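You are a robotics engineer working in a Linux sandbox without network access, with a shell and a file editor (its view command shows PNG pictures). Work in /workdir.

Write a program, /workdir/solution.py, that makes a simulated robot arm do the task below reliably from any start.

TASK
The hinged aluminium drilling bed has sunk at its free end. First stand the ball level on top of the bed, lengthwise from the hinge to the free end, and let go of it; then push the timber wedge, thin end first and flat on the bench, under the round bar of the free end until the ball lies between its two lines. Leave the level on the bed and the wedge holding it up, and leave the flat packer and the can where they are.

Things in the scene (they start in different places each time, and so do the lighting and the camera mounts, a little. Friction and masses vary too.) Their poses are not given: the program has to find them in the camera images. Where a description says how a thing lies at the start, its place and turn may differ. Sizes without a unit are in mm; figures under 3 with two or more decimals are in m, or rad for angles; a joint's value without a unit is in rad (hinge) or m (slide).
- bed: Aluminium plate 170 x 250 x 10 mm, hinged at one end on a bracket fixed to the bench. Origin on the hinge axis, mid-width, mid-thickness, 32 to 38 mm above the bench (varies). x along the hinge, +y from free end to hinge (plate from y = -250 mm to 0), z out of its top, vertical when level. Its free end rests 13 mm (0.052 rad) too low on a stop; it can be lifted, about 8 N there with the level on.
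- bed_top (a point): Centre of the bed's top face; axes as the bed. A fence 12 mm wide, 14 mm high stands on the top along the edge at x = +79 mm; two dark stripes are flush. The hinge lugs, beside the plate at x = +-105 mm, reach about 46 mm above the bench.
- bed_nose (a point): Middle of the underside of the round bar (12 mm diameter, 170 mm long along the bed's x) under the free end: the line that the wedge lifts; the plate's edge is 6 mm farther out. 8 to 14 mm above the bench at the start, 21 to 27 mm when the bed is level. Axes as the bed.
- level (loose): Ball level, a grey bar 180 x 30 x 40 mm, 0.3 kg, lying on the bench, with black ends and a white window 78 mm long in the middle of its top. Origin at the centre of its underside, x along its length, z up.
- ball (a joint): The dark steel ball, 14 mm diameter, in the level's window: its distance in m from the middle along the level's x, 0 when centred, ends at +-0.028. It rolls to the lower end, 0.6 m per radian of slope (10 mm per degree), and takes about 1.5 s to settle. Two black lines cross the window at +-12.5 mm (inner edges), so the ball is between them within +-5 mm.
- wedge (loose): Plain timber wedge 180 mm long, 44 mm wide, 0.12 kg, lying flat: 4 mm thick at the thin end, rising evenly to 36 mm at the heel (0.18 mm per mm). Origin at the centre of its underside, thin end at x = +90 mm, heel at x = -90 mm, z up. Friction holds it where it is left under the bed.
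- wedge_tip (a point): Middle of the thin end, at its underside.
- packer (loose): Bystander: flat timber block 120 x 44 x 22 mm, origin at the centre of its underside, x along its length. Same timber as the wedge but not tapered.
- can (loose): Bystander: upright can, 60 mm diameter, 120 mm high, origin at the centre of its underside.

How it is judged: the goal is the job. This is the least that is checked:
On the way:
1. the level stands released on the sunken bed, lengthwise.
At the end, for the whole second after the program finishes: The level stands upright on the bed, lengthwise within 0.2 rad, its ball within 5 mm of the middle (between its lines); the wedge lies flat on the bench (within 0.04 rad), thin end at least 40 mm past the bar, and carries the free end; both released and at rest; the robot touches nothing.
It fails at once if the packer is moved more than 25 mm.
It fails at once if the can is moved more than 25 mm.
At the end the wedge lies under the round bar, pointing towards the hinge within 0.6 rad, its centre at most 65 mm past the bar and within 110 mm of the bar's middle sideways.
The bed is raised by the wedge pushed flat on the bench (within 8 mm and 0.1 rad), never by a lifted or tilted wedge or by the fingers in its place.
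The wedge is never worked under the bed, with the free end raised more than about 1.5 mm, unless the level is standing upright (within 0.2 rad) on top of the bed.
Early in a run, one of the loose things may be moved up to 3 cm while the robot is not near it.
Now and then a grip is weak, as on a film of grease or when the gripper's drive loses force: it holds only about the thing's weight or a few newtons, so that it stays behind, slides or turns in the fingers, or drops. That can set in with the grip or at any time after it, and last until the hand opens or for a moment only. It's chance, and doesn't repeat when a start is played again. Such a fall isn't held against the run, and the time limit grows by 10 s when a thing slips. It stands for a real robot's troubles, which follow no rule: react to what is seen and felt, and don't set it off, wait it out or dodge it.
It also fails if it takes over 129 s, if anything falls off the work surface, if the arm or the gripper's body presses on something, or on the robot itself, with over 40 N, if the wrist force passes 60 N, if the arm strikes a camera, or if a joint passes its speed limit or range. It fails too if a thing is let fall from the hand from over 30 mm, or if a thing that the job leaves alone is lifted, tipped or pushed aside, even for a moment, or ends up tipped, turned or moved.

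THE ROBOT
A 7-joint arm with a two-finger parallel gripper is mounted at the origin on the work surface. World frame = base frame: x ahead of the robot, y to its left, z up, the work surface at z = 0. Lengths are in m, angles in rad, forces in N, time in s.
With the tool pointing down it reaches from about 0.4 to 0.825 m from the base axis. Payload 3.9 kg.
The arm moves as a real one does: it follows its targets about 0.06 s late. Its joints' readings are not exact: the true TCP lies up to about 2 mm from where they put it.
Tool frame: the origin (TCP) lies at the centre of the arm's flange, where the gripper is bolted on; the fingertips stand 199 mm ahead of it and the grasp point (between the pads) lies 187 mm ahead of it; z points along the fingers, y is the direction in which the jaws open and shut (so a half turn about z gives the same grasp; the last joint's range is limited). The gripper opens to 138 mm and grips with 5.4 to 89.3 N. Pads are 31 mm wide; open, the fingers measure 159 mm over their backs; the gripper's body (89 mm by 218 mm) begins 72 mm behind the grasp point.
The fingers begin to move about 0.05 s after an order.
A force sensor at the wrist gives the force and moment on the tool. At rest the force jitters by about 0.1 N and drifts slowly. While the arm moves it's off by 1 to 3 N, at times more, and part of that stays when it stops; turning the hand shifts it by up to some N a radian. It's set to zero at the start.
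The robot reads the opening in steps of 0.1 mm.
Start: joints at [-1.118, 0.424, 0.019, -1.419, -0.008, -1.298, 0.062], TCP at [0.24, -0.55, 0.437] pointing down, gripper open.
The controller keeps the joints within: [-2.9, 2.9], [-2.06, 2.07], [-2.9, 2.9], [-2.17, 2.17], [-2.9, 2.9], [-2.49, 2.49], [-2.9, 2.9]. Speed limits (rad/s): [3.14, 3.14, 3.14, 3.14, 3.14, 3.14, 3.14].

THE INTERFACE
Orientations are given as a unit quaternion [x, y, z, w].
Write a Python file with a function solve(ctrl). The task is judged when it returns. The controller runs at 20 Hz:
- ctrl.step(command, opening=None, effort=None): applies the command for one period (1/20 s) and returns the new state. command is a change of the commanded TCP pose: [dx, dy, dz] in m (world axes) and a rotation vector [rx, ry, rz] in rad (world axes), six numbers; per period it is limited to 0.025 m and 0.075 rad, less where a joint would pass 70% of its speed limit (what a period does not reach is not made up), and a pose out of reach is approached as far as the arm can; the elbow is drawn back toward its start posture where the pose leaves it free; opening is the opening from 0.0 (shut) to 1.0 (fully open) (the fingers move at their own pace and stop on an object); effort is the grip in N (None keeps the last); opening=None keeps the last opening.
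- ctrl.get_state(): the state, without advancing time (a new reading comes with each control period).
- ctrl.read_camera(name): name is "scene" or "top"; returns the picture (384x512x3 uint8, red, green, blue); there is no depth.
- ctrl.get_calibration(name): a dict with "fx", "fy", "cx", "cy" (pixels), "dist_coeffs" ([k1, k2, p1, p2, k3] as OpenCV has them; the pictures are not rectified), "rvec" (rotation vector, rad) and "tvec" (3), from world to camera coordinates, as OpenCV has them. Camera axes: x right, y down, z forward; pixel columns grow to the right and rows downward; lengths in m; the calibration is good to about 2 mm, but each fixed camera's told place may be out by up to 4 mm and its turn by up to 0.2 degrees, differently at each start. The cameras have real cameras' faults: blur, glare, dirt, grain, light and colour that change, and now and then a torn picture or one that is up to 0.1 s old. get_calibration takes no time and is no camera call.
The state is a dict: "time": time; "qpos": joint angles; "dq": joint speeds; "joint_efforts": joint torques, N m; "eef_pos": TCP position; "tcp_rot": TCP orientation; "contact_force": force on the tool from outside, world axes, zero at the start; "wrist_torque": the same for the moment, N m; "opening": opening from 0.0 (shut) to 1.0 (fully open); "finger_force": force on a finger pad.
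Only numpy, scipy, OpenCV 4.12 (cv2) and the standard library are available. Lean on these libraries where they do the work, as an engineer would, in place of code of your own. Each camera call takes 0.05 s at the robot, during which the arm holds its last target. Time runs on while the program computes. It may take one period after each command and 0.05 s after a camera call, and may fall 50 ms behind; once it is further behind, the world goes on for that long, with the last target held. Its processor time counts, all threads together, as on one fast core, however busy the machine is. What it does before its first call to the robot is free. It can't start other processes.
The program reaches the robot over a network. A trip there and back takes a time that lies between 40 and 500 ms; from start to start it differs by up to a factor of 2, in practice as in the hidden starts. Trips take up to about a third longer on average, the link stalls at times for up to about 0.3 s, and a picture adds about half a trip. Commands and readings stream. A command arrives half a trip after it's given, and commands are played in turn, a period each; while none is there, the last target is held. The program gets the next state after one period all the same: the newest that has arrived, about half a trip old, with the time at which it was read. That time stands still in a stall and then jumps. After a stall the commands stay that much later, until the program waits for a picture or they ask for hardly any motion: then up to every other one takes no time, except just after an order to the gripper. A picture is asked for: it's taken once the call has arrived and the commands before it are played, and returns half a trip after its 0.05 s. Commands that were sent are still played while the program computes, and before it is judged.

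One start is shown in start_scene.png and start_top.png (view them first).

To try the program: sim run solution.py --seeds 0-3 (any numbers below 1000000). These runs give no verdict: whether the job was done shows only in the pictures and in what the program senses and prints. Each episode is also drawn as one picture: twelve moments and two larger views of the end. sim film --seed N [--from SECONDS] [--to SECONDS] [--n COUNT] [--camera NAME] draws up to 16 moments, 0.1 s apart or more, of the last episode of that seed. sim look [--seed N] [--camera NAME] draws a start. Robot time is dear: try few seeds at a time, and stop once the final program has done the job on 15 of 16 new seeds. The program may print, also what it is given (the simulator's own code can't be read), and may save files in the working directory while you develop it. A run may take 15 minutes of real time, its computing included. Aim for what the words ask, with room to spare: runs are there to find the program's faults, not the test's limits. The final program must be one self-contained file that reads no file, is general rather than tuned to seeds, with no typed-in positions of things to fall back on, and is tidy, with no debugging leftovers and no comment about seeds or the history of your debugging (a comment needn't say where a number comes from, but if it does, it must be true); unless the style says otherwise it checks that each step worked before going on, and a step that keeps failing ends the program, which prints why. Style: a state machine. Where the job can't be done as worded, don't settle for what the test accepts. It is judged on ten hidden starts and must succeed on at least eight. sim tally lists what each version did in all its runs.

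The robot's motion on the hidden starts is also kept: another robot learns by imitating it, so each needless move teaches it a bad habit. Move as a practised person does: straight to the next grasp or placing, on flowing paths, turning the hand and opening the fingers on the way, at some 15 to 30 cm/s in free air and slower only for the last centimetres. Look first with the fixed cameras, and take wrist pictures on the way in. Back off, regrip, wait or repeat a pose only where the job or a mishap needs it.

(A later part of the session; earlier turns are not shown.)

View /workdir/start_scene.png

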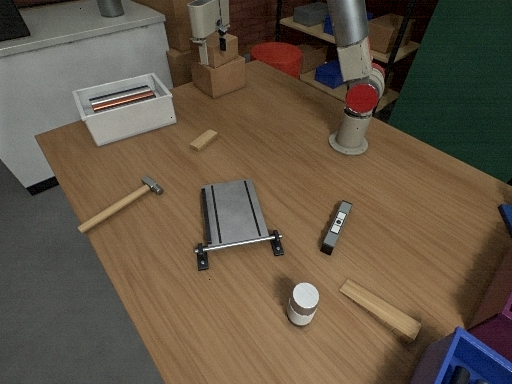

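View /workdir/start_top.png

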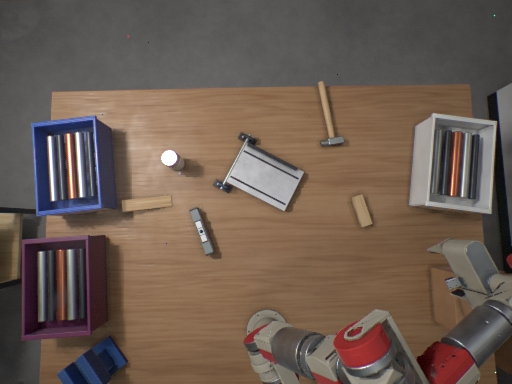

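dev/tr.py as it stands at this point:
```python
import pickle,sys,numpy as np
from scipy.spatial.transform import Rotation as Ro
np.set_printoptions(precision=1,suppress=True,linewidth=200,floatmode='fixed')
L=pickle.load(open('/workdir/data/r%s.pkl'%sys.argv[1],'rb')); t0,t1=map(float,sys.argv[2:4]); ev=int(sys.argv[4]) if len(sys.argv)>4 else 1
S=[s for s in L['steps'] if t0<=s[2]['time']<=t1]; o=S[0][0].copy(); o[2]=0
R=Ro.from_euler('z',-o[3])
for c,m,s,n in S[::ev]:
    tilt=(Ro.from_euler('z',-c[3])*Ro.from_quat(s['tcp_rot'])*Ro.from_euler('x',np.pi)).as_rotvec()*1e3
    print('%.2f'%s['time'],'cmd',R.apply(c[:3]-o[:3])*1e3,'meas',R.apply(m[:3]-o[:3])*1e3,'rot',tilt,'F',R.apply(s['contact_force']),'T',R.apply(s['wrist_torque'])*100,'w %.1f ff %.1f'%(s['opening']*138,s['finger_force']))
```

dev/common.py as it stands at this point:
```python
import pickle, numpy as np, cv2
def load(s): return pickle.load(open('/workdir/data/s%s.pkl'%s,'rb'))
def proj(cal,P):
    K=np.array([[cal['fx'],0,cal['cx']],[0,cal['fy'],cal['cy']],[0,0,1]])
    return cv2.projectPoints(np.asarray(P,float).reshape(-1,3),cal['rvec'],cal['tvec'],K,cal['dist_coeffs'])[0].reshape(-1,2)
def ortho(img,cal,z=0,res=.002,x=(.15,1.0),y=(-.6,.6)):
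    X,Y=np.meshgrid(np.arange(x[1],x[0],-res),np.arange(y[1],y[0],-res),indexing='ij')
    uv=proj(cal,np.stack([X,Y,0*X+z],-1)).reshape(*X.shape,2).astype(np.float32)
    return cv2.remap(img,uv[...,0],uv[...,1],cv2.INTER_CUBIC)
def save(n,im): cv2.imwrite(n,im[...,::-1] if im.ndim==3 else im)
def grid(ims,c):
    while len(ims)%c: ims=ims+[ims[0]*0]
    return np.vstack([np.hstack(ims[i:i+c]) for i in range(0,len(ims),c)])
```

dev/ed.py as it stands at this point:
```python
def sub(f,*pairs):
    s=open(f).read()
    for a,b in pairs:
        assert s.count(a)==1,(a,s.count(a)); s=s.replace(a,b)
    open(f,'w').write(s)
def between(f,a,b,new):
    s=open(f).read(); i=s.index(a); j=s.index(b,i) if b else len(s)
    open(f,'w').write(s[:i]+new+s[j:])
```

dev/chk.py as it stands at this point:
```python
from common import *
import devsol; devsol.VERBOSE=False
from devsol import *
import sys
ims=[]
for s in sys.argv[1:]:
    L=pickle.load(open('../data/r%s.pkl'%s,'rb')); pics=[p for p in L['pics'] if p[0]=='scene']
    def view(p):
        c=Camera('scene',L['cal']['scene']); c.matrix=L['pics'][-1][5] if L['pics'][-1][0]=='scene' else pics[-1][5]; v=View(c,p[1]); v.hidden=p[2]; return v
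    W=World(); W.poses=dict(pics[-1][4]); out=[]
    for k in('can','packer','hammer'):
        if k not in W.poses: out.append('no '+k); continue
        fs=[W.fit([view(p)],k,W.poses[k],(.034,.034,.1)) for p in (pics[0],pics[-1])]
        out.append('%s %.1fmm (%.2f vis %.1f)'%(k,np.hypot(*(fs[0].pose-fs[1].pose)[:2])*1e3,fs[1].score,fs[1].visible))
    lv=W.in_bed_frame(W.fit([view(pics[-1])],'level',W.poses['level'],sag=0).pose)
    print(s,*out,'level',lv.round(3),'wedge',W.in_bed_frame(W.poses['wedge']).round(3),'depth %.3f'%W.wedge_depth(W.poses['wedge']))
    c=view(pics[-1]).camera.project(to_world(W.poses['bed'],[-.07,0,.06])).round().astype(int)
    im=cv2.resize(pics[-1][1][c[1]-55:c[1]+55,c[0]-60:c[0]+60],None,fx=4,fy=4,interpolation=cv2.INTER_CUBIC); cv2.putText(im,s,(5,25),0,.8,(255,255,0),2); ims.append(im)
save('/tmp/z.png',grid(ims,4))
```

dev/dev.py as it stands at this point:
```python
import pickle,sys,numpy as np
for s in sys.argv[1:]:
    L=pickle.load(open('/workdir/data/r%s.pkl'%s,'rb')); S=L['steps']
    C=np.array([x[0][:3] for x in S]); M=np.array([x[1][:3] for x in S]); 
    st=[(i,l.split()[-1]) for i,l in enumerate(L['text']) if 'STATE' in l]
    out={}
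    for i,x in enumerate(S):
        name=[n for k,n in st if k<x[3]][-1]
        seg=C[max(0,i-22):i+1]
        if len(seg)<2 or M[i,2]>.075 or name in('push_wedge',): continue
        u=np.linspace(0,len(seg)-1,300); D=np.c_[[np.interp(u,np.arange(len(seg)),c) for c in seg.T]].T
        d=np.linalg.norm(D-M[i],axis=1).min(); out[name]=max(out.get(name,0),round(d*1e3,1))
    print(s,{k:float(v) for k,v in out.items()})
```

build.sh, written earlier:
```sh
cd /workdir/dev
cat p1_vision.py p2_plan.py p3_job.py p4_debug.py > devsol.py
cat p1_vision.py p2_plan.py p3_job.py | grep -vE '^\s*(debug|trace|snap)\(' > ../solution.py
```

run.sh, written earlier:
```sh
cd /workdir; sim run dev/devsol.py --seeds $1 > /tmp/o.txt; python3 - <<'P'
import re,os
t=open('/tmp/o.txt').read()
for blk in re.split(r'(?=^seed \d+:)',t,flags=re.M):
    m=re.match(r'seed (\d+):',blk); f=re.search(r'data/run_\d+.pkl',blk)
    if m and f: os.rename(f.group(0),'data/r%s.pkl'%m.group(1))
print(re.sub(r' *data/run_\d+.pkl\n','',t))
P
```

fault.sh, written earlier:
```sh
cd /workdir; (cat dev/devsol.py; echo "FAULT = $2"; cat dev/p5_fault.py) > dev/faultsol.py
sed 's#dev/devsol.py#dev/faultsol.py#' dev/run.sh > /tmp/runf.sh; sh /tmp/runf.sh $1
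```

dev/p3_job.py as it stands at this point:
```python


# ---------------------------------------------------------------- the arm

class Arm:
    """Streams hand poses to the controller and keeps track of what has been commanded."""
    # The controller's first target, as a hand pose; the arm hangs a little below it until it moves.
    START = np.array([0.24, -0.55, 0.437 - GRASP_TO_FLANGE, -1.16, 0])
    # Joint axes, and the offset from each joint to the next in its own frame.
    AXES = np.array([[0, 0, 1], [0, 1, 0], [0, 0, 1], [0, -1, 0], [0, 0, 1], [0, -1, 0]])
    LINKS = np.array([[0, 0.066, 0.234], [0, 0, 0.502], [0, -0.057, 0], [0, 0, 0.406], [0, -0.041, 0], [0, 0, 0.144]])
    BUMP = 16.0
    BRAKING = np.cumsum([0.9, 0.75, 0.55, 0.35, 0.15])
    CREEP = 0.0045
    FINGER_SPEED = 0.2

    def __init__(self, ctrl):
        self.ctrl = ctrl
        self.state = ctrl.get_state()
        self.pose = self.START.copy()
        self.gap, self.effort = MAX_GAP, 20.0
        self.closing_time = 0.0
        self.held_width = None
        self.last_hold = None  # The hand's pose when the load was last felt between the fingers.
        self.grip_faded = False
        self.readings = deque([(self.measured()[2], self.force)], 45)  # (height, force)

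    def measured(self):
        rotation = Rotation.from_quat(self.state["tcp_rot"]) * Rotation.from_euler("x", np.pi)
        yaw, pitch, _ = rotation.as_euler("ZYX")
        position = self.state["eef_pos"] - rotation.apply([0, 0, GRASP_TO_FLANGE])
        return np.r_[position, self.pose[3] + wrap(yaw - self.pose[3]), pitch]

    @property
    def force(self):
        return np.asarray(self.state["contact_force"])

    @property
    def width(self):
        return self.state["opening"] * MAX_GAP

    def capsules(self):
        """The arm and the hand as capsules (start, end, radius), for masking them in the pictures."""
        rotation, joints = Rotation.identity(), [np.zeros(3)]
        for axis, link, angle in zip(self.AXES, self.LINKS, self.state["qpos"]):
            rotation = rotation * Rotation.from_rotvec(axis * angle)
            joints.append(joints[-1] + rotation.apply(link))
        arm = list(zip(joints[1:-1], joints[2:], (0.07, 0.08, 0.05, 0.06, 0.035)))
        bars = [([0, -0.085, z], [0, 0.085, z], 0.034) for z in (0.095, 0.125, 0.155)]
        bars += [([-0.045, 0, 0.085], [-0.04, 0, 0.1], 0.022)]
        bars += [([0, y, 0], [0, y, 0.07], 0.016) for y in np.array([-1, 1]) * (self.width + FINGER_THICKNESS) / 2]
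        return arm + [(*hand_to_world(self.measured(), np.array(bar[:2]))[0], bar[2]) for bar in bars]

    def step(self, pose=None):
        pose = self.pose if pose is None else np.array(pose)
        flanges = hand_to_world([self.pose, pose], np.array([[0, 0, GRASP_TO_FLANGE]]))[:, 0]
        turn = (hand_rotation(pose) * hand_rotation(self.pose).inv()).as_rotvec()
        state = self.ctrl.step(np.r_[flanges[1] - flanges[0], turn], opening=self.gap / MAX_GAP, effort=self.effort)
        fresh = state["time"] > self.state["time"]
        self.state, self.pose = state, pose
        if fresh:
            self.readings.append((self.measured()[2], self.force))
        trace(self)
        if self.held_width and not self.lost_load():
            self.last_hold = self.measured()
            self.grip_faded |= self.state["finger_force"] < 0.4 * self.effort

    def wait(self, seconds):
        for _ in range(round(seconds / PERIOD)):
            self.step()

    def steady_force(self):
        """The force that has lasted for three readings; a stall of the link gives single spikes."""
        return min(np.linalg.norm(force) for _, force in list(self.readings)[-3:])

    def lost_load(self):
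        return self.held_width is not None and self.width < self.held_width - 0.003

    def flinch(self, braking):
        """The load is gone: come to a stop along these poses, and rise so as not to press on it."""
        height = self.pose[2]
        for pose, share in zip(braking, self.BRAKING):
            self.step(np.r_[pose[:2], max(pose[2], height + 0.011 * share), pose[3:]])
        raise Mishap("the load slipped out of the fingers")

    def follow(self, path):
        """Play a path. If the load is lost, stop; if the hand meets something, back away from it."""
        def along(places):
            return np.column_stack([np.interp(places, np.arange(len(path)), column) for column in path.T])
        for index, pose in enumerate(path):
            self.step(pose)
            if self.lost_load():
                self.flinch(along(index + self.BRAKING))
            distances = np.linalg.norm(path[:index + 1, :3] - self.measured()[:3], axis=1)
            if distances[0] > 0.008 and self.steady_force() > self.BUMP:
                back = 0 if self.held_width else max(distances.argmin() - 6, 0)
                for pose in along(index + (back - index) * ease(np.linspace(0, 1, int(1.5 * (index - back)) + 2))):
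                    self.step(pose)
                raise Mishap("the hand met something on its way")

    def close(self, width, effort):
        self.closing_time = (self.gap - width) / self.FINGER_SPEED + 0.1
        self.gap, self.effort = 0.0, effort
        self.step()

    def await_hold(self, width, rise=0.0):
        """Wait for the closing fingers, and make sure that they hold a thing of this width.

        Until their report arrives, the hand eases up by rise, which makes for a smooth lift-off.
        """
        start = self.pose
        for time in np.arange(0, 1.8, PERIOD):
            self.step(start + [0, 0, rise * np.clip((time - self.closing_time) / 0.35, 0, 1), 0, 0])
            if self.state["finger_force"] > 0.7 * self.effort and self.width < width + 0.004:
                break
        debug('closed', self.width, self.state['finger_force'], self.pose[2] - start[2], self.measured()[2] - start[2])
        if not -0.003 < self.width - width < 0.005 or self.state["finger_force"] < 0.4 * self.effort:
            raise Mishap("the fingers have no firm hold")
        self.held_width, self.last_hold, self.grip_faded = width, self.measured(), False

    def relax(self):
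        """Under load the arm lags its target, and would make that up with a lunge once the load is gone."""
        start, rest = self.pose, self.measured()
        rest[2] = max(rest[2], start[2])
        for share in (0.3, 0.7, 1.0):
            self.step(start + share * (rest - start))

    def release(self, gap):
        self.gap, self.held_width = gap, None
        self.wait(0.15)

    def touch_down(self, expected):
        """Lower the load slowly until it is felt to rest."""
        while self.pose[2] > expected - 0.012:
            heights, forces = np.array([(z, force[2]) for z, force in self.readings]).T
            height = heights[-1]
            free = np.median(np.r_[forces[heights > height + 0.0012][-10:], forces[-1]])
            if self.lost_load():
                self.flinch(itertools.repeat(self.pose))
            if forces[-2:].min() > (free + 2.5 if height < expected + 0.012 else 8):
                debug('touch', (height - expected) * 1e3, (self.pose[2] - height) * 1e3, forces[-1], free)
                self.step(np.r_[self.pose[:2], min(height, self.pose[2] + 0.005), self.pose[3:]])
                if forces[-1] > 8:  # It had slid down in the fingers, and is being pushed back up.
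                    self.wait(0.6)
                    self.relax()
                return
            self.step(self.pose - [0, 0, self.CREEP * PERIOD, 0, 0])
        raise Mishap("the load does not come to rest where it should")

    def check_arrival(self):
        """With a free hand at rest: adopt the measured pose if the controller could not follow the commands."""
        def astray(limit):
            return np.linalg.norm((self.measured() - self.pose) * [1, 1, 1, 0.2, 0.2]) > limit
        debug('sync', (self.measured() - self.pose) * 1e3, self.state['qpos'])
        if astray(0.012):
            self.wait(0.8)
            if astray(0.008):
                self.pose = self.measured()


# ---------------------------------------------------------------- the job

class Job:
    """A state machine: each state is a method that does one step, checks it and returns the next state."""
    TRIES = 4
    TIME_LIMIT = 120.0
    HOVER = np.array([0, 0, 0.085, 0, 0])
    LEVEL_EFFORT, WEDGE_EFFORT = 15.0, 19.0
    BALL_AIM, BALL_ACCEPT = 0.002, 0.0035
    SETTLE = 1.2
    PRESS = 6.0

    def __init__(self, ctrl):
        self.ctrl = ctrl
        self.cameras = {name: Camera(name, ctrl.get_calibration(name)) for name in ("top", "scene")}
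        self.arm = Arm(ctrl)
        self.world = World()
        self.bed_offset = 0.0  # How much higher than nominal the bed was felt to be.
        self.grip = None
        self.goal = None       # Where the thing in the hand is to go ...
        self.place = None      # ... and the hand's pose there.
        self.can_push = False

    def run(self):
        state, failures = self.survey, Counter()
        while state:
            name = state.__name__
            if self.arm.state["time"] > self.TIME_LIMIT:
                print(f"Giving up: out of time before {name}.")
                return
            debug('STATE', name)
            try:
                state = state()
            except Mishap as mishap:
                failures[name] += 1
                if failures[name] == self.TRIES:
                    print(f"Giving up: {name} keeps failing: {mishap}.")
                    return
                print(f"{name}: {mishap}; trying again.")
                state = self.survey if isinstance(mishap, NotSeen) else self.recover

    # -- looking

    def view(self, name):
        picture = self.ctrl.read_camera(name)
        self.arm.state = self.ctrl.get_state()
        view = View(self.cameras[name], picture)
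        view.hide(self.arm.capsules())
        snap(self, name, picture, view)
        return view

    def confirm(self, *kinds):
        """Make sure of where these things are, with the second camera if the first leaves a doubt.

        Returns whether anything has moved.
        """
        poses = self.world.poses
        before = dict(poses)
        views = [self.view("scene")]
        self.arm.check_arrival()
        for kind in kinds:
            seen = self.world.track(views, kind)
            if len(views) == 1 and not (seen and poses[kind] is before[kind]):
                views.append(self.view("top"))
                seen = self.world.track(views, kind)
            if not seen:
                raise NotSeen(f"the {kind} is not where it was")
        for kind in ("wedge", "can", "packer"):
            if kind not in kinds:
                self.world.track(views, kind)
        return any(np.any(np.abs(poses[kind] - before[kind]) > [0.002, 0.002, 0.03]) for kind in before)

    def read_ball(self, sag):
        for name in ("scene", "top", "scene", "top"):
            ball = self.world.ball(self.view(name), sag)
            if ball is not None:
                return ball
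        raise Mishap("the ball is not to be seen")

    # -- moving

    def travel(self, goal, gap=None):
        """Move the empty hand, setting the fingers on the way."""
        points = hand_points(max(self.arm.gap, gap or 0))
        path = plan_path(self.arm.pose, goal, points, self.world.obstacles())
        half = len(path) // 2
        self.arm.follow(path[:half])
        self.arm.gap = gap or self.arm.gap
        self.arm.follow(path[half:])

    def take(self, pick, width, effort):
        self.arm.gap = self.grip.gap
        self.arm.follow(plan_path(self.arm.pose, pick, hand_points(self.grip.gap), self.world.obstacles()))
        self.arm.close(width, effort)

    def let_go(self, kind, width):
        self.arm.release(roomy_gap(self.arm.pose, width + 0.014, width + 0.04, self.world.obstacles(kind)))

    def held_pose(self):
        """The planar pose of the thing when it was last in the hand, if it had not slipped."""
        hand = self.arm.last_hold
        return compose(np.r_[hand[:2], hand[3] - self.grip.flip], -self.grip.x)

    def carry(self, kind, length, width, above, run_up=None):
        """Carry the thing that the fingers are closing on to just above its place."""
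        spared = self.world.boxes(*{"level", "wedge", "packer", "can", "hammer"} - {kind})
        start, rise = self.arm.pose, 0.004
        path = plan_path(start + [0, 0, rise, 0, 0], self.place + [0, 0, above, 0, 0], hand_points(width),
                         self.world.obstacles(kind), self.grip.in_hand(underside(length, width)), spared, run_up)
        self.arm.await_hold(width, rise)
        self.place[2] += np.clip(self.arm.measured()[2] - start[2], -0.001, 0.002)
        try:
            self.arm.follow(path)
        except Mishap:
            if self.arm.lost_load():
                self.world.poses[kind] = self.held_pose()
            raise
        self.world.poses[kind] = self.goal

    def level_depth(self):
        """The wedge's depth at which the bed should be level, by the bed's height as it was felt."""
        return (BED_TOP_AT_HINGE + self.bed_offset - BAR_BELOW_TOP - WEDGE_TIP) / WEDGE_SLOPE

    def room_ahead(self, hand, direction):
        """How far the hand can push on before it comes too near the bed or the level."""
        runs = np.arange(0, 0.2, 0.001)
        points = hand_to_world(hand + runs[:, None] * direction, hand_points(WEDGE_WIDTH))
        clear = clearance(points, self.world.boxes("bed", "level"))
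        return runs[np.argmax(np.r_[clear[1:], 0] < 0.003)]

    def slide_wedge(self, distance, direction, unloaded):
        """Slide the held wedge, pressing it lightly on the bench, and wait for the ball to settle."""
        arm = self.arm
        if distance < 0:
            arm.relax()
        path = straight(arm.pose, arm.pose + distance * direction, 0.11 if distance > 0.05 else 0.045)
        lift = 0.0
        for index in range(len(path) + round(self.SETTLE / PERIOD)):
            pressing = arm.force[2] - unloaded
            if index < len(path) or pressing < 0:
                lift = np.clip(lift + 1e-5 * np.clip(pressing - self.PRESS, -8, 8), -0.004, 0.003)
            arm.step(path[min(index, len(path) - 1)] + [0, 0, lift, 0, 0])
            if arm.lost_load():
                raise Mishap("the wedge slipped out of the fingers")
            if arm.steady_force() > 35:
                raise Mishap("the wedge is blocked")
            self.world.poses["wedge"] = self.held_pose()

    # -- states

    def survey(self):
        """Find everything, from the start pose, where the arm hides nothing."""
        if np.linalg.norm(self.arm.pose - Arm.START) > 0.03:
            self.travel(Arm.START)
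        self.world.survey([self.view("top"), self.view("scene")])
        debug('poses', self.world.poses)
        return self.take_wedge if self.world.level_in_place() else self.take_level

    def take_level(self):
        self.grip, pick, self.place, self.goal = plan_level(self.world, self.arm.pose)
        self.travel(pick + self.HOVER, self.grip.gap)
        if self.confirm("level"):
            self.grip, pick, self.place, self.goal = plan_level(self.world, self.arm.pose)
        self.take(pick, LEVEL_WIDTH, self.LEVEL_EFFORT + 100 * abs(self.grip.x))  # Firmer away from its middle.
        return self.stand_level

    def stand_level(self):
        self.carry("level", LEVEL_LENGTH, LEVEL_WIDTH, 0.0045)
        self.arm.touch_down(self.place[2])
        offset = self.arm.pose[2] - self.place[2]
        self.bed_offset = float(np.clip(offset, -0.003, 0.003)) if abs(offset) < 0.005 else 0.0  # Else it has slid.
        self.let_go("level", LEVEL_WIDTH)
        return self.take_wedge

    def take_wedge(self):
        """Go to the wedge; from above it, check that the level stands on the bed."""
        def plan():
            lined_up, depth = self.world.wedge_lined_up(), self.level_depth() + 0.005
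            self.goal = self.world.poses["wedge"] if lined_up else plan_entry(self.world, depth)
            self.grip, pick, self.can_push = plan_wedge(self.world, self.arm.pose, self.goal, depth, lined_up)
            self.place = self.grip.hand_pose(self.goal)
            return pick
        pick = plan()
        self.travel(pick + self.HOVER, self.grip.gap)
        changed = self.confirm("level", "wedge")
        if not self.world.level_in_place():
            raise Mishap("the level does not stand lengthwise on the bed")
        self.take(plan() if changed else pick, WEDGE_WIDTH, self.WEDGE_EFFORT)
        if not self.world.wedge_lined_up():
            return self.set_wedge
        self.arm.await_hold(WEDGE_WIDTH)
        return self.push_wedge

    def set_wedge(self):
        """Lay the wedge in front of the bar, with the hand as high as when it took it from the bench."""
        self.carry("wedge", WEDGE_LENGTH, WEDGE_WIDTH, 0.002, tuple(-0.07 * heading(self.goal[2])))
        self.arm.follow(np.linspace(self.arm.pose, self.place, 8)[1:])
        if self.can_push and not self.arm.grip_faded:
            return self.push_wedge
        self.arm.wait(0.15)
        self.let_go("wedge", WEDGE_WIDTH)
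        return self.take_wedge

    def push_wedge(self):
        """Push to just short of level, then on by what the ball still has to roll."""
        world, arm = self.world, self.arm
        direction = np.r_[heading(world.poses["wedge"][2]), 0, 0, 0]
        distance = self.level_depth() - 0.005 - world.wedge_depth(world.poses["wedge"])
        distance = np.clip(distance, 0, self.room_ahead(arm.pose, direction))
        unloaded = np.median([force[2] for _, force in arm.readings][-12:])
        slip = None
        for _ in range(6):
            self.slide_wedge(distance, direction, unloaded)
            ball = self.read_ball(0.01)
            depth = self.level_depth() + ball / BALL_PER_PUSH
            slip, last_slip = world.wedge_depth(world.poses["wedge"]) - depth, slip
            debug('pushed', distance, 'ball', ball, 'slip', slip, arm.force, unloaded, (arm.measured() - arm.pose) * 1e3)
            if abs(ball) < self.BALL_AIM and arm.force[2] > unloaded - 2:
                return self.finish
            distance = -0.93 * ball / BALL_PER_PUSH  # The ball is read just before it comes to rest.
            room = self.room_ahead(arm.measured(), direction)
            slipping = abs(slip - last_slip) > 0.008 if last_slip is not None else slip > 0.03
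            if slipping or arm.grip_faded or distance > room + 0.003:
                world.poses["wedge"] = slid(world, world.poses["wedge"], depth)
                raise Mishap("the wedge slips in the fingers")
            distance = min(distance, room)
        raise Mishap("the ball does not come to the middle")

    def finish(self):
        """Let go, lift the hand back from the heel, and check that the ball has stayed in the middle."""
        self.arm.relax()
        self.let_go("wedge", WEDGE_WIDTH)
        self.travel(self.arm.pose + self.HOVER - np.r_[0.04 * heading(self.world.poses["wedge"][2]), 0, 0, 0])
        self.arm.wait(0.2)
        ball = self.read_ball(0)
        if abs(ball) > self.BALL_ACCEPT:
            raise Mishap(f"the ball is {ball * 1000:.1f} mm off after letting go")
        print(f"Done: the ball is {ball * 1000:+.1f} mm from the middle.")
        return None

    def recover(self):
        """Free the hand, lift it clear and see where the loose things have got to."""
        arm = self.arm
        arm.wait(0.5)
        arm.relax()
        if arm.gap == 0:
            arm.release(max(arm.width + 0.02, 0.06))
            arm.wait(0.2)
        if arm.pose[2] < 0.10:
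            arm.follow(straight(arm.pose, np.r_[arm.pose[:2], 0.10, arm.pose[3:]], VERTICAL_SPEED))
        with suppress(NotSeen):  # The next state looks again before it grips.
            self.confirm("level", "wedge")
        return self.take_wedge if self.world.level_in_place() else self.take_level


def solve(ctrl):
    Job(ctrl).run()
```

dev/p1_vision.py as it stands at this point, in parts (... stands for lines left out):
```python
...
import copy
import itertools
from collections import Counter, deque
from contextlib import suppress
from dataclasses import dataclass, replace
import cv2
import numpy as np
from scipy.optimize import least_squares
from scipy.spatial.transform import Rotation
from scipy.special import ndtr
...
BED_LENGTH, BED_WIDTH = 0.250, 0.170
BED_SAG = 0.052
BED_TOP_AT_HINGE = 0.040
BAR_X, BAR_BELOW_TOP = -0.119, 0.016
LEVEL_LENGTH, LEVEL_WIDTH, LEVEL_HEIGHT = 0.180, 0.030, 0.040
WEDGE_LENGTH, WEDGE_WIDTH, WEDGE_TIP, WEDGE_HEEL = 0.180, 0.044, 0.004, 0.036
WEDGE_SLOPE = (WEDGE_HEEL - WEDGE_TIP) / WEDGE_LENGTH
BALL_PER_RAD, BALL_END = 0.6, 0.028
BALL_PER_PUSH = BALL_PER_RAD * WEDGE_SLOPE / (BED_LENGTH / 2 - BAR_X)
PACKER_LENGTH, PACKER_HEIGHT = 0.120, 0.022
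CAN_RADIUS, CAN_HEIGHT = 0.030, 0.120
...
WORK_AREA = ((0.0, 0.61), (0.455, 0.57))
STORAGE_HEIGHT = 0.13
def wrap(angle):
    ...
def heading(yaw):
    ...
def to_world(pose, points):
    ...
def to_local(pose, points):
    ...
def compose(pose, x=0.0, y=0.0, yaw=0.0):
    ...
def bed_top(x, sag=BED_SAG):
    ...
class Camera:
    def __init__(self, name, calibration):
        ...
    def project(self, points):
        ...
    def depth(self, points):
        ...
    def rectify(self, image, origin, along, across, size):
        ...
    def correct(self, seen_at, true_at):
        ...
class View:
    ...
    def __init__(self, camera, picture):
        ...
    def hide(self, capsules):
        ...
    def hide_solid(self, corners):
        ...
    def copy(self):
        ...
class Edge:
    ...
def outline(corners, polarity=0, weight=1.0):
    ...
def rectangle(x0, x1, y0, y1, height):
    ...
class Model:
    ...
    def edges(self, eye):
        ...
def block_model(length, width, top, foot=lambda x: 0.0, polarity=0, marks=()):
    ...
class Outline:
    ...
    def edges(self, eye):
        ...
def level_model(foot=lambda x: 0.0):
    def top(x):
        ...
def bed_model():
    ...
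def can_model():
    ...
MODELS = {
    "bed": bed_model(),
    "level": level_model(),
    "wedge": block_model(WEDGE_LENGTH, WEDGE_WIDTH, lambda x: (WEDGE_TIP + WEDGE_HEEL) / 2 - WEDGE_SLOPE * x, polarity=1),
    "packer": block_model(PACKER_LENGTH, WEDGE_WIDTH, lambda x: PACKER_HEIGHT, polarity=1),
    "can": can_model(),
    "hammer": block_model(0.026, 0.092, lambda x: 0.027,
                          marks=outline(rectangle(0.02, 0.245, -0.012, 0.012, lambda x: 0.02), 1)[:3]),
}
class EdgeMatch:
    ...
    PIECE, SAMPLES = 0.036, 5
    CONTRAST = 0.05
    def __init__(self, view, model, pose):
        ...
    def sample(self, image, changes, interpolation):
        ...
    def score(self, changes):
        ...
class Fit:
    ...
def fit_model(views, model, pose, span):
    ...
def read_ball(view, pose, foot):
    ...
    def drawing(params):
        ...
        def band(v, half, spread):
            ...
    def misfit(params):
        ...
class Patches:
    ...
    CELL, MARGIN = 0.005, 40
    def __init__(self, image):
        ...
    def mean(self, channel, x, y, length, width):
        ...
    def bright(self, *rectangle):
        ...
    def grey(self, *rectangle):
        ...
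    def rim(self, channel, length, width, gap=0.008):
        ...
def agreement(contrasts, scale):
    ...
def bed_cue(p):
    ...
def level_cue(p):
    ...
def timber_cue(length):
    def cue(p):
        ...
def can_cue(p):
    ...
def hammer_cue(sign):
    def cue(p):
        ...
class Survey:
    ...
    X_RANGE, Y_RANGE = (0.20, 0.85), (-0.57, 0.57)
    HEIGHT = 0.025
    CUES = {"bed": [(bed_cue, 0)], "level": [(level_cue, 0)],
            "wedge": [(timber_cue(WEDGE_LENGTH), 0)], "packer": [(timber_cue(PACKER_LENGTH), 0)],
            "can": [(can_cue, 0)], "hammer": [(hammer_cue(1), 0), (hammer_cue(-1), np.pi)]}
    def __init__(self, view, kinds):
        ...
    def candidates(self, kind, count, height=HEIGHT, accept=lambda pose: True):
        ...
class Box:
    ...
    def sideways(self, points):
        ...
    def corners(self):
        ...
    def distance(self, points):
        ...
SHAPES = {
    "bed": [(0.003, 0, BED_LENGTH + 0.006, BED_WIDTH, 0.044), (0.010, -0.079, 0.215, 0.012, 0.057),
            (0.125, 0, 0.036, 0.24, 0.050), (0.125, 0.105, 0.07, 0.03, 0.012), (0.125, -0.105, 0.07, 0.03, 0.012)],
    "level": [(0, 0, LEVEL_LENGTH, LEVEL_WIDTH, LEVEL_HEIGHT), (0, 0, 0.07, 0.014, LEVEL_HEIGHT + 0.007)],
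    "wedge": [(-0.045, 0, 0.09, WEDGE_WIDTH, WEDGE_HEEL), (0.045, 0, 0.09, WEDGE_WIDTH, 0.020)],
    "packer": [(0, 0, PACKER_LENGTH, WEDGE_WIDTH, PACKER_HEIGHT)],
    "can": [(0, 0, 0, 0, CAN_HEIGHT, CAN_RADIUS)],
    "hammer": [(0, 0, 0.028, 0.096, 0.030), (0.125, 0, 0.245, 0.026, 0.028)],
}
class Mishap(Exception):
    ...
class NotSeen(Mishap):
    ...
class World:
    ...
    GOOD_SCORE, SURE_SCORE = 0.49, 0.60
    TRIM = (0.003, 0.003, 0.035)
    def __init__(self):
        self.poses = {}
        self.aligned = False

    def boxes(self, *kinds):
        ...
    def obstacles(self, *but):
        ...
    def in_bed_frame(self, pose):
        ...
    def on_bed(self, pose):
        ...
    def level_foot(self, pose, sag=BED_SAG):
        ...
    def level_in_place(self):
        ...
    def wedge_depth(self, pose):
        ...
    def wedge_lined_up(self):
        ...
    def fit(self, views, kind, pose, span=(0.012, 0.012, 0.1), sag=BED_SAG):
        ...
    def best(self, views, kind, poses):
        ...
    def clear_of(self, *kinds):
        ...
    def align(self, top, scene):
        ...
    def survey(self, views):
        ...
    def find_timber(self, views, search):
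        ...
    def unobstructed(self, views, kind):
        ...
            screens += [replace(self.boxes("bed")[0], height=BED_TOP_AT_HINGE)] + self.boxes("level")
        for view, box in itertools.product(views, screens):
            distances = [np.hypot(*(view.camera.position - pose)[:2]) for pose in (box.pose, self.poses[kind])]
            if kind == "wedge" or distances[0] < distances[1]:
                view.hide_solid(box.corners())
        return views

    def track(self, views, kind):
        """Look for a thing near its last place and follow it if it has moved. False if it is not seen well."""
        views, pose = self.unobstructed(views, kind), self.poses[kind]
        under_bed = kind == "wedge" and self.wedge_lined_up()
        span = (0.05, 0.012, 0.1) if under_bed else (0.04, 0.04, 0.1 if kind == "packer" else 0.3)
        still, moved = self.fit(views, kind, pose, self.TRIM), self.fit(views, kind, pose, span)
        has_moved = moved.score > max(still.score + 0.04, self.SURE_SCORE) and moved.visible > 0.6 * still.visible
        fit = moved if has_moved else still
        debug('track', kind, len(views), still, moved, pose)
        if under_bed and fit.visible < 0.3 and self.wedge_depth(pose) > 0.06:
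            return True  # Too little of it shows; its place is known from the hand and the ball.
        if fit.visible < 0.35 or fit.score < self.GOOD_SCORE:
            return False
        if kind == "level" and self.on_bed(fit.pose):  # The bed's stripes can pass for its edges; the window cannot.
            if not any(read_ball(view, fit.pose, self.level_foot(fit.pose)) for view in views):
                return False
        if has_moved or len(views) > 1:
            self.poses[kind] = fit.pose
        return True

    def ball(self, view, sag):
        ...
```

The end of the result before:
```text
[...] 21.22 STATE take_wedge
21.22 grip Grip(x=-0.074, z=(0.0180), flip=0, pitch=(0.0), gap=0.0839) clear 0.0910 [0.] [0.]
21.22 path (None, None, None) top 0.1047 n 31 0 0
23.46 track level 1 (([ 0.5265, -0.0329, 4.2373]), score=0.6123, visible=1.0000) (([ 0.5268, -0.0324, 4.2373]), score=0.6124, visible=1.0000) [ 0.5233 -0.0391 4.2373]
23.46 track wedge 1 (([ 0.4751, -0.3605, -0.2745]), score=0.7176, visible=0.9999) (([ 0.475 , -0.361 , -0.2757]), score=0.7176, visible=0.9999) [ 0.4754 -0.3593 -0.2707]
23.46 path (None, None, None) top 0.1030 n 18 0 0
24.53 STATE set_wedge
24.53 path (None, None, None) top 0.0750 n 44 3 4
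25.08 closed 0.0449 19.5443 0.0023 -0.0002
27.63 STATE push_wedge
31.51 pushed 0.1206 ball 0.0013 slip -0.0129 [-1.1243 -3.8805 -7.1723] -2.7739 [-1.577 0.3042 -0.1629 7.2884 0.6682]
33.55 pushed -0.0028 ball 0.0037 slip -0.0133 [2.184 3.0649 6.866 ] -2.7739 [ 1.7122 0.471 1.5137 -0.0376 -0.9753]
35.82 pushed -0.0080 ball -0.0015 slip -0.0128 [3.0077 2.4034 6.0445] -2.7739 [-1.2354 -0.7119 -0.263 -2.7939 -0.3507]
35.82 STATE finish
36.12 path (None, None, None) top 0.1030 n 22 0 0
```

```bash
cd /workdir/dev && python3 tr.py 18 24.9 34 3 | cut -c1-170; python3 - <<'P'
from common import *
import pickle
L=pickle.load(open('../data/r12.pkl','rb'))
ims=[]
import devsol
for p in L['pics'][-2:]:
    c=devsol.Camera(p[0],L['cal'][p[0]]).project(np.array([.58,.13,.05])).round().astype(int)
    ims.append(cv2.resize(p[1][c[1]-60:c[1]+60,c[0]-60:c[0]+60],None,fx=5,fy=5,interpolation=cv2.INTER_CUBIC))
save('/tmp/z.png',grid(ims,2))
P
```

View /tmp/z.png

```text
24.93 cmd [ 0.0  0.0 18.6] meas [ 1.2 -1.0 18.7] rot [-1.2 -2.2  1.4] F [ 0.7 -0.6 -1.1] T [0.6 0.1 0.6] w 79.6 ff 0.0
25.08 cmd [ 0.0  0.0 20.3] meas [ 0.5 -0.3 17.8] rot [ 0.6 -1.5 -1.4] F [0.4 0.1 2.3] T [ 3.7 -7.2 -2.6] w 44.9 ff 19.5
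25.23 cmd [ 0.0  0.0 23.7] meas [ 0.5 -0.3 17.8] rot [ 0.1 -0.9 -0.7] F [ 0.5 -0.0  4.0] T [ 9.1 -1.4 -3.4] w 44.9 ff 18.8
25.38 cmd [-0.1  0.1 39.1] meas [ 0.5 -0.3 17.8] rot [-0.3  0.1 -4.6] F [0.2 0.1 6.3] T [ 9.6 -0.8 -4.5] w 44.9 ff 18.8
25.53 cmd [-0.9  0.7 62.1] meas [-0.8  0.3 18.4] rot [  1.4   3.3 -43.6] F [-0.0 -0.1 -2.9] T [ 4.2 -0.8 -1.5] w 44.8 ff 18.8
25.66 cmd [-2.8  2.4 74.4] meas [-2.9  1.1 21.9] rot [   3.9    7.6 -140.7] F [ 1.0 -0.0 -3.6] T [ 2.0  2.1 -0.6] w 44.8 ff 19.0
25.84 cmd [-5.9  5.0 75.0] meas [-7.7  2.4 43.7] rot [   8.2   13.3 -284.9] F [-0.1 -0.4 -2.5] T [ 0.2  6.4 -1.2] w 44.8 ff 19.0
25.98 cmd [-9.6  8.2 75.0] meas [-7.3  2.7 64.1] rot [   6.9    8.8 -425.5] F [ 0.5 -0.6 -2.1] T [ 0.2  1.6 -0.9] w 44.8 ff 19.0
26.13 cmd [-13.5  11.4  75.0] meas [-6.2  4.1 75.2] rot [   4.4    3.9 -500.0] F [-0.7 -0.3 -1.3] T [ 6.4 16.0 -0.4] w 44.8 ff 19.0
26.29 cmd [-17.4  14.6  75.0] meas [-6.8  6.3 76.2] rot [   0.4    0.0 -516.5] F [-0.2 -0.6 -1.9] T [1.3 3.9 1.3] w 44.8 ff 19.0
26.44 cmd [-21.2  17.7  75.0] meas [-12.5  10.0  76.1] rot [   5.3    2.3 -513.6] F [ 0.7 -1.2 -3.0] T [-0.9  1.1  0.7] w 44.8 ff 19.0
26.57 cmd [-24.4  20.3  75.0] meas [-15.8  12.7  76.2] rot [   5.2    1.6 -497.2] F [ 0.2 -0.9 -3.1] T [-0.6  2.9  1.2] w 44.8 ff 19.0
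26.74 cmd [-26.4  21.9  74.0] meas [-20.1  16.1  76.3] rot [   5.1    0.9 -380.4] F [ 0.8 -0.8 -2.2] T [-1.0  3.3  2.7] w 44.8 ff 19.0
26.88 cmd [-27.3  22.6  60.6] meas [-23.6  18.9  76.4] rot [   5.1    0.6 -246.0] F [ 1.0 -0.3 -2.6] T [-0.8  3.8  1.8] w 44.8 ff 19.0
27.04 cmd [-27.4  22.7  37.1] meas [-26.7  21.2  76.4] rot [   5.1    0.3 -101.5] F [ 0.1 -0.6 -2.6] T [-2.1  2.8  3.3] w 44.8 ff 19.0
27.19 cmd [-27.4  22.7  21.7] meas [-27.6  22.2  74.3] rot [  1.1   1.0 -21.5] F [ 0.9 -0.9 -2.9] T [1.1 1.5 3.8] w 44.8 ff 19.0
27.32 cmd [-27.4  22.7  19.7] meas [-24.5  22.9  61.9] rot [-9.7  0.6  4.4] F [ 1.4 -0.6 -3.0] T [ 1.0 -1.3  2.3] w 44.8 ff 19.0
27.49 cmd [-27.4  22.7  18.8] meas [-24.3  24.3  34.8] rot [-8.3 -0.8 10.7] F [ 0.8 -0.7 -3.8] T [-1.5  2.6  2.6] w 44.8 ff 19.0
27.63 cmd [-27.4  22.7  17.8] meas [-25.8  23.1  23.4] rot [-4.7  1.1  8.5] F [ 0.9 -0.3 -3.7] T [-3.3  4.3  3.0] w 44.8 ff 19.0
27.79 cmd [-27.3  23.0  17.7] meas [-27.4  22.4  20.9] rot [-1.8  1.1  4.2] F [ 0.8 -0.6 -2.3] T [-2.7  4.2  3.5] w 44.8 ff 19.0
27.93 cmd [-26.8  25.4  17.5] meas [-28.4  22.8  19.0] rot [0.6 0.3 2.3] F [ 0.9 -0.5 -2.6] T [-3.7  1.9  3.4] w 44.8 ff 19.0
28.07 cmd [-25.7  30.9  17.3] meas [-29.1  23.0  17.7] rot [ 1.9 -0.1  0.3] F [ 0.7 -0.3 -0.6] T [13.0 -1.5  2.4] w 44.8 ff 18.8
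28.23 cmd [-23.9  39.8  17.3] meas [-29.1  23.0  17.7] rot [0.4 0.5 0.4] F [ 0.8 -0.8  5.0] T [-2.4 -0.8  4.9] w 44.8 ff 18.8
28.38 cmd [-21.4  51.8  17.3] meas [-29.2  23.1  17.7] rot [ 0.4  0.5 -5.3] F [ 0.6 -1.0  5.0] T [ 4.4 -1.4  5.6] w 44.8 ff 18.8
28.53 cmd [-18.4  66.1  17.4] meas [-28.3  27.2  17.7] rot [  0.2   3.7 -12.3] F [ 0.1 -2.1  1.7] T [-17.7   0.5   1.2] w 44.8 ff 19.0
28.68 cmd [-15.2  81.7  17.3] meas [-23.4  39.8  17.7] rot [-0.8  1.7 -8.1] F [ 0.3 -1.7  2.6] T [-21.7  11.1   2.9] w 44.8 ff 19.0
28.84 cmd [-11.9  97.3  17.3] meas [-18.2  56.1  17.7] rot [-0.1 -0.2  0.7] F [ 1.1 -1.8  5.8] T [-33.7  11.7   3.4] w 44.8 ff 19.0
28.98 cmd [ -8.9 111.7  17.4] meas [-15.9  63.9  17.6] rot [-3.3  8.2  1.9] F [-0.0 -4.0  7.6] T [-78.9  12.2   2.2] w 44.8 ff 19.0
29.14 cmd [ -6.5 123.7  17.6] meas [-12.8  76.7  17.6] rot [-4.4 13.1  2.8] F [-0.5 -9.8  9.6] T [-171.0   11.5    2.3] w 44.8 ff 19.0
29.28 cmd [ -4.6 132.5  17.8] meas [-9.7 90.8 17.6] rot [-4.4 13.4  3.9] F [ -1.8 -10.5  11.8] T [-175.3   13.4    3.7] w 44.8 ff 19.0
29.43 cmd [ -3.5 138.0  18.0] meas [ -6.9 104.2  17.6] rot [-4.3 12.9  3.8] F [-0.6 -9.5  9.5] T [-165.2   11.0    2.6] w 44.8 ff 19.0
29.59 cmd [ -3.0 140.4  18.2] meas [ -4.6 117.3  17.6] rot [-4.2 12.2  3.9] F [-0.7 -8.6  8.9] T [-154.2    7.8    1.7] w 44.8 ff 19.0
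29.74 cmd [ -2.9 140.8  18.3] meas [ -3.5 125.7  17.6] rot [-4.1 11.6  4.0] F [-0.7 -8.4  7.6] T [-143.0    5.2    1.5] w 44.8 ff 19.0
29.88 cmd [ -2.9 140.8  18.3] meas [ -3.1 130.5  17.7] rot [-3.9 11.1  3.3] F [-0.5 -8.0  6.4] T [-132.4    1.4    1.8] w 44.8 ff 19.0
30.03 cmd [ -2.9 140.8  18.3] meas [ -3.1 132.6  17.7] rot [-3.9 10.6  1.0] F [ 0.7 -7.5  4.4] T [-122.8   -7.0    1.9] w 44.8 ff 18.7
30.17 cmd [ -2.9 140.8  18.3] meas [ -3.3 133.2  17.7] rot [-4.0 10.2 -1.3] F [ 1.2 -7.0  2.8] T [-114.4  -15.9    2.6] w 44.8 ff 18.8
30.30 cmd [ -2.9 140.8  18.3] meas [ -3.6 133.6  17.7] rot [-3.9  9.7 -4.4] F [ 1.4 -6.5  1.5] T [-107.1  -20.6    1.9] w 44.8 ff 18.8
30.49 cmd [ -2.9 140.8  18.3] meas [ -4.0 134.1  17.7] rot [-3.8  9.1 -7.8] F [ 1.8 -6.3 -0.5] T [-98.0 -28.7  -4.1] w 44.8 ff 18.8
30.63 cmd [ -2.9 140.8  18.3] meas [ -4.3 134.5  17.7] rot [-3.7  8.6 -8.5] F [ 2.1 -5.8 -1.6] T [-87.2 -31.2  -7.2] w 44.8 ff 18.8
30.79 cmd [ -2.9 140.8  18.3] meas [ -4.6 135.0  17.7] rot [-3.5  8.1 -8.6] F [ 2.0 -5.1 -2.7] T [-78.6 -33.4  -9.1] w 44.8 ff 18.8
30.94 cmd [ -2.9 140.8  18.3] meas [ -5.2 136.1  17.7] rot [-2.0  6.6 -6.7] F [ 2.2 -5.7 -2.6] T [-85.3 -38.5  -5.6] w 44.8 ff 18.8
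31.65 cmd [ -4.5 140.6  18.3] meas [ -4.7 140.7  18.3] rot [ 3.8  0.7 -2.6] F [-0.0 -3.8 -7.2] T [-63.1   3.5  18.4] w 44.8 ff 18.7
31.78 cmd [ -5.1 137.9  18.1] meas [ -4.8 140.7  18.4] rot [ 4.4  0.8 -4.2] F [-0.3 -3.9 -7.2] T [-63.7   4.2  18.9] w 44.8 ff 18.7
31.96 cmd [ -5.1 137.9  17.9] meas [ -4.8 140.8  18.4] rot [ 4.5  0.4 -4.9] F [-0.6 -4.4 -6.8] T [-72.9   9.8  12.2] w 44.8 ff 18.7
32.11 cmd [ -5.1 137.9  17.6] meas [ -4.0 140.9  18.3] rot [ 1.8 -0.8  1.1] F [-0.4 -3.6 -7.6] T [-64.5  22.7   6.5] w 44.8 ff 18.8
32.26 cmd [ -5.1 137.9  17.4] meas [ -3.6 141.1  18.2] rot [ 0.4 -2.3  4.6] F [-0.8 -3.3 -7.8] T [-60.8  31.5   3.1] w 44.8 ff 18.8
32.41 cmd [ -5.1 137.9  17.1] meas [ -3.4 141.1  18.1] rot [-0.4 -3.3  5.2] F [-0.8 -2.9 -8.0] T [-55.3  40.1  11.6] w 44.8 ff 18.8
32.57 cmd [ -5.1 137.9  16.9] meas [ -3.6 141.2  18.2] rot [-1.5 -5.5 -1.0] F [-0.7  0.3 -8.2] T [ 4.0 36.2  8.7] w 44.8 ff 18.8
32.71 cmd [ -5.1 137.9  16.7] meas [ -3.4 141.1  18.4] rot [-2.9 -3.7  0.9] F [-0.1 -0.1 -8.3] T [-1.2 28.8  4.1] w 44.8 ff 18.8
32.85 cmd [ -5.1 137.9  16.4] meas [ -3.3 140.9  18.2] rot [-3.5 -2.2  2.2] F [ 0.5  0.1 -7.7] T [ 6.5 17.7  1.1] w 44.8 ff 18.8
32.98 cmd [ -5.1 137.9  16.2] meas [ -3.3 140.9  17.9] rot [-3.3 -0.8  2.0] F [ 0.7  0.1 -6.2] T [9.7 9.8 1.6] w 44.8 ff 18.8
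33.72 cmd [ -3.6 138.8  17.7] meas [ -3.6 138.7  17.7] rot [-3.4 -0.4 -0.1] F [1.4 3.8 6.9] T [85.3 17.9  1.6] w 44.8 ff 18.9
33.84 cmd [ -4.1 135.9  17.8] meas [ -3.6 138.7  17.7] rot [-3.4 -0.4 -0.1] F [1.4 3.8 6.9] T [86.5 17.9  2.3] w 44.8 ff 18.9
34.00 cmd [ -5.1 131.2  17.9] meas [ -3.6 138.8  17.7] rot [-3.4 -0.6 -0.3] F [1.3 3.3 7.0] T [75.0 17.7  4.0] w 44.8 ff 18.8
```

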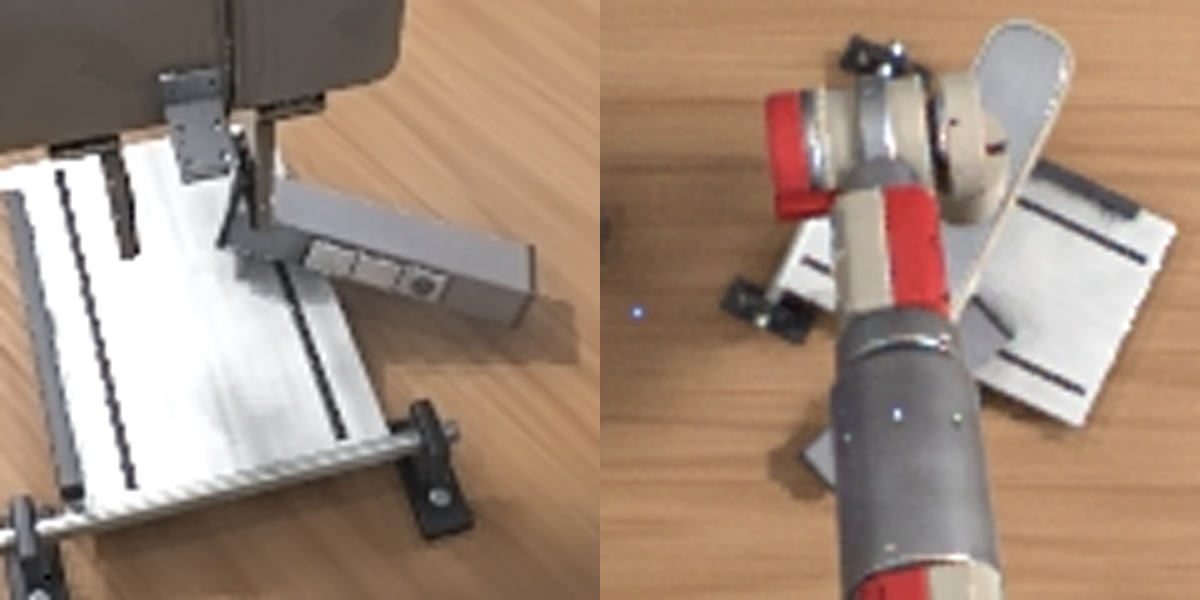

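```bash
cd /workdir/dev && python3 - <<'P'
from ed import *
sub('p3_job.py',("""        with suppress(NotSeen):  # The next state looks again before it grips.
            self.confirm("level", "wedge")
""","""        self.confirm("level", "wedge")
"""),
("""                self.world.poses[kind] = self.held_pose()
            raise""","""                self.world.note_loss(kind, self.held_pose())
            raise"""))
sub('p1_vision.py',("        self.poses = {}\n","        self.poses = {}\n        self.taken_from = {}  # For a thing lost from the hand: it may have stayed behind there.\n"),
("    def track(self, views, kind):",'''    def note_loss(self, kind, pose):
        self.taken_from[kind], self.poses[kind] = self.poses[kind], pose

    def track(self, views, kind):'''),
("""        still, moved = self.fit(views, kind, pose, self.TRIM), self.fit(views, kind, pose, span)
""","""        starts = [pose, self.taken_from[kind]] if kind in self.taken_from else [pose]
        still = self.fit(views, kind, pose, self.TRIM)
        moved = max((self.fit(views, kind, start, span) for start in starts), key=lambda f: f.score)
"""),
("""            self.poses[kind] = fit.pose
        return True
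""","""            self.poses[kind] = fit.pose
        self.taken_from.pop(kind, None)
        return True
"""))
P
sh build.sh; sh fault.sh 17 "('stand_level',0,14,0.001)"; sh run.sh 100-103; python3 chk.py 17 100 101 102 103; python3 dev.py 100 101 102 103
```

```text
seed 17: ran (36.72 s, 0.79 s of it while the program computed)
  peaks (forces smoothed over 0.04 s; joint_speed as a share of its limit): {'wrist_N': 14.69, 'joint_speed': 0.34}
  printed:
    stand_level: the load slipped out of the fingers; trying again.
    Done: the ball is +0.3 mm from the middle.
seed 17 drawn, picture: /workdir/pics/film_61_17.png
1 run

seed 100: ran (33.22 s, 0.97 s of it while the program computed)
  peaks (forces smoothed over 0.04 s; joint_speed as a share of its limit): {'wrist_N': 16.54, 'joint_speed': 0.33}
  printed:
    stand_level: the load slipped out of the fingers; trying again.
    Done: the ball is -0.6 mm from the middle.
seed 101: ran (33.87 s, 1.2 s of it while the program computed)
  peaks (forces smoothed over 0.04 s; joint_speed as a share of its limit): {'wrist_N': 19.19, 'joint_speed': 0.34}
  printed:
    Done: the ball is -1.6 mm from the middle.
seed 102: ran (29.57 s, 0.73 s of it while the program computed)
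  peaks (forces smoothed over 0.04 s; joint_speed as a share of its limit): {'wrist_N': 13.17, 'joint_speed': 0.4}
  printed:
    Done: the ball is -1.5 mm from the middle.
seed 103: ran (33.62 s, 1.92 s of it while the program computed)
  peaks (forces smoothed over 0.04 s; joint_speed as a share of its limit): {'wrist_N': 20.2, 'joint_speed': 0.41}
  printed:
    push_wedge: the ball is not to be seen; trying again.
    recover: the level is not where it was; trying again.
    survey: the level is not to be seen; trying again.
    survey: the level is not to be seen; trying again.
    survey: the level is not to be seen; trying again.
    Giving up: survey keeps failing: the level is not to be seen.
seed 100 drawn, picture: /workdir/pics/film_65_100.png
seed 101 drawn, picture: /workdir/pics/film_65_101.png
seed 102 drawn, picture: /workdir/pics/film_65_102.png
seed 103 drawn, picture: /workdir/pics/film_65_103.png
4 run

17 can 0.4mm (0.69 vis 1.0) packer 7.9mm (0.57 vis 0.5) hammer 0.0mm (0.69 vis 1.0) level [ 0.003  0.003 -0.004] wedge [-0.101 -0.002 -0.01 ] depth 0.109
100 can 0.0mm (0.61 vis 1.0) packer 0.0mm (0.71 vis 1.0) hammer 0.6mm (0.73 vis 1.0) level [ 0.002 -0.002  0.031] wedge [-0.114  0.002 -0.008] depth 0.095
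101 can 2.8mm (0.62 vis 1.0) packer 0.6mm (0.77 vis 1.0) hammer 0.4mm (0.74 vis 1.0) level [ 0.006 -0.001  0.012] wedge [-0.094  0.001 -0.017] depth 0.116
102 can 0.6mm (0.69 vis 1.0) packer 0.5mm (0.74 vis 0.5) hammer 0.0mm (0.72 vis 1.0) level [-0.001 -0.001  0.004] wedge [-0.093  0.     0.005] depth 0.116
103 can 0.0mm (0.67 vis 1.0) packer 0.4mm (0.68 vis 1.0) hammer 0.0mm (0.70 vis 1.0) level [ 0.01  -0.004  0.043] wedge [-0.103 -0.    -0.001] depth 0.106
100 {'take_level': 6.0, 'stand_level': 7.0, 'take_wedge': 6.5, 'set_wedge': 7.2, 'finish': 9.2}
101 {'take_level': 3.5, 'stand_level': 9.4, 'take_wedge': 3.8, 'set_wedge': 6.9, 'finish': 16.2}
102 {'take_level': 5.1, 'stand_level': 7.8, 'take_wedge': 5.8, 'set_wedge': 6.7, 'finish': 7.9}
103 {'take_level': 2.6, 'stand_level': 11.7, 'take_wedge': 6.2, 'set_wedge': 7.8, 'recover': 16.1}
```

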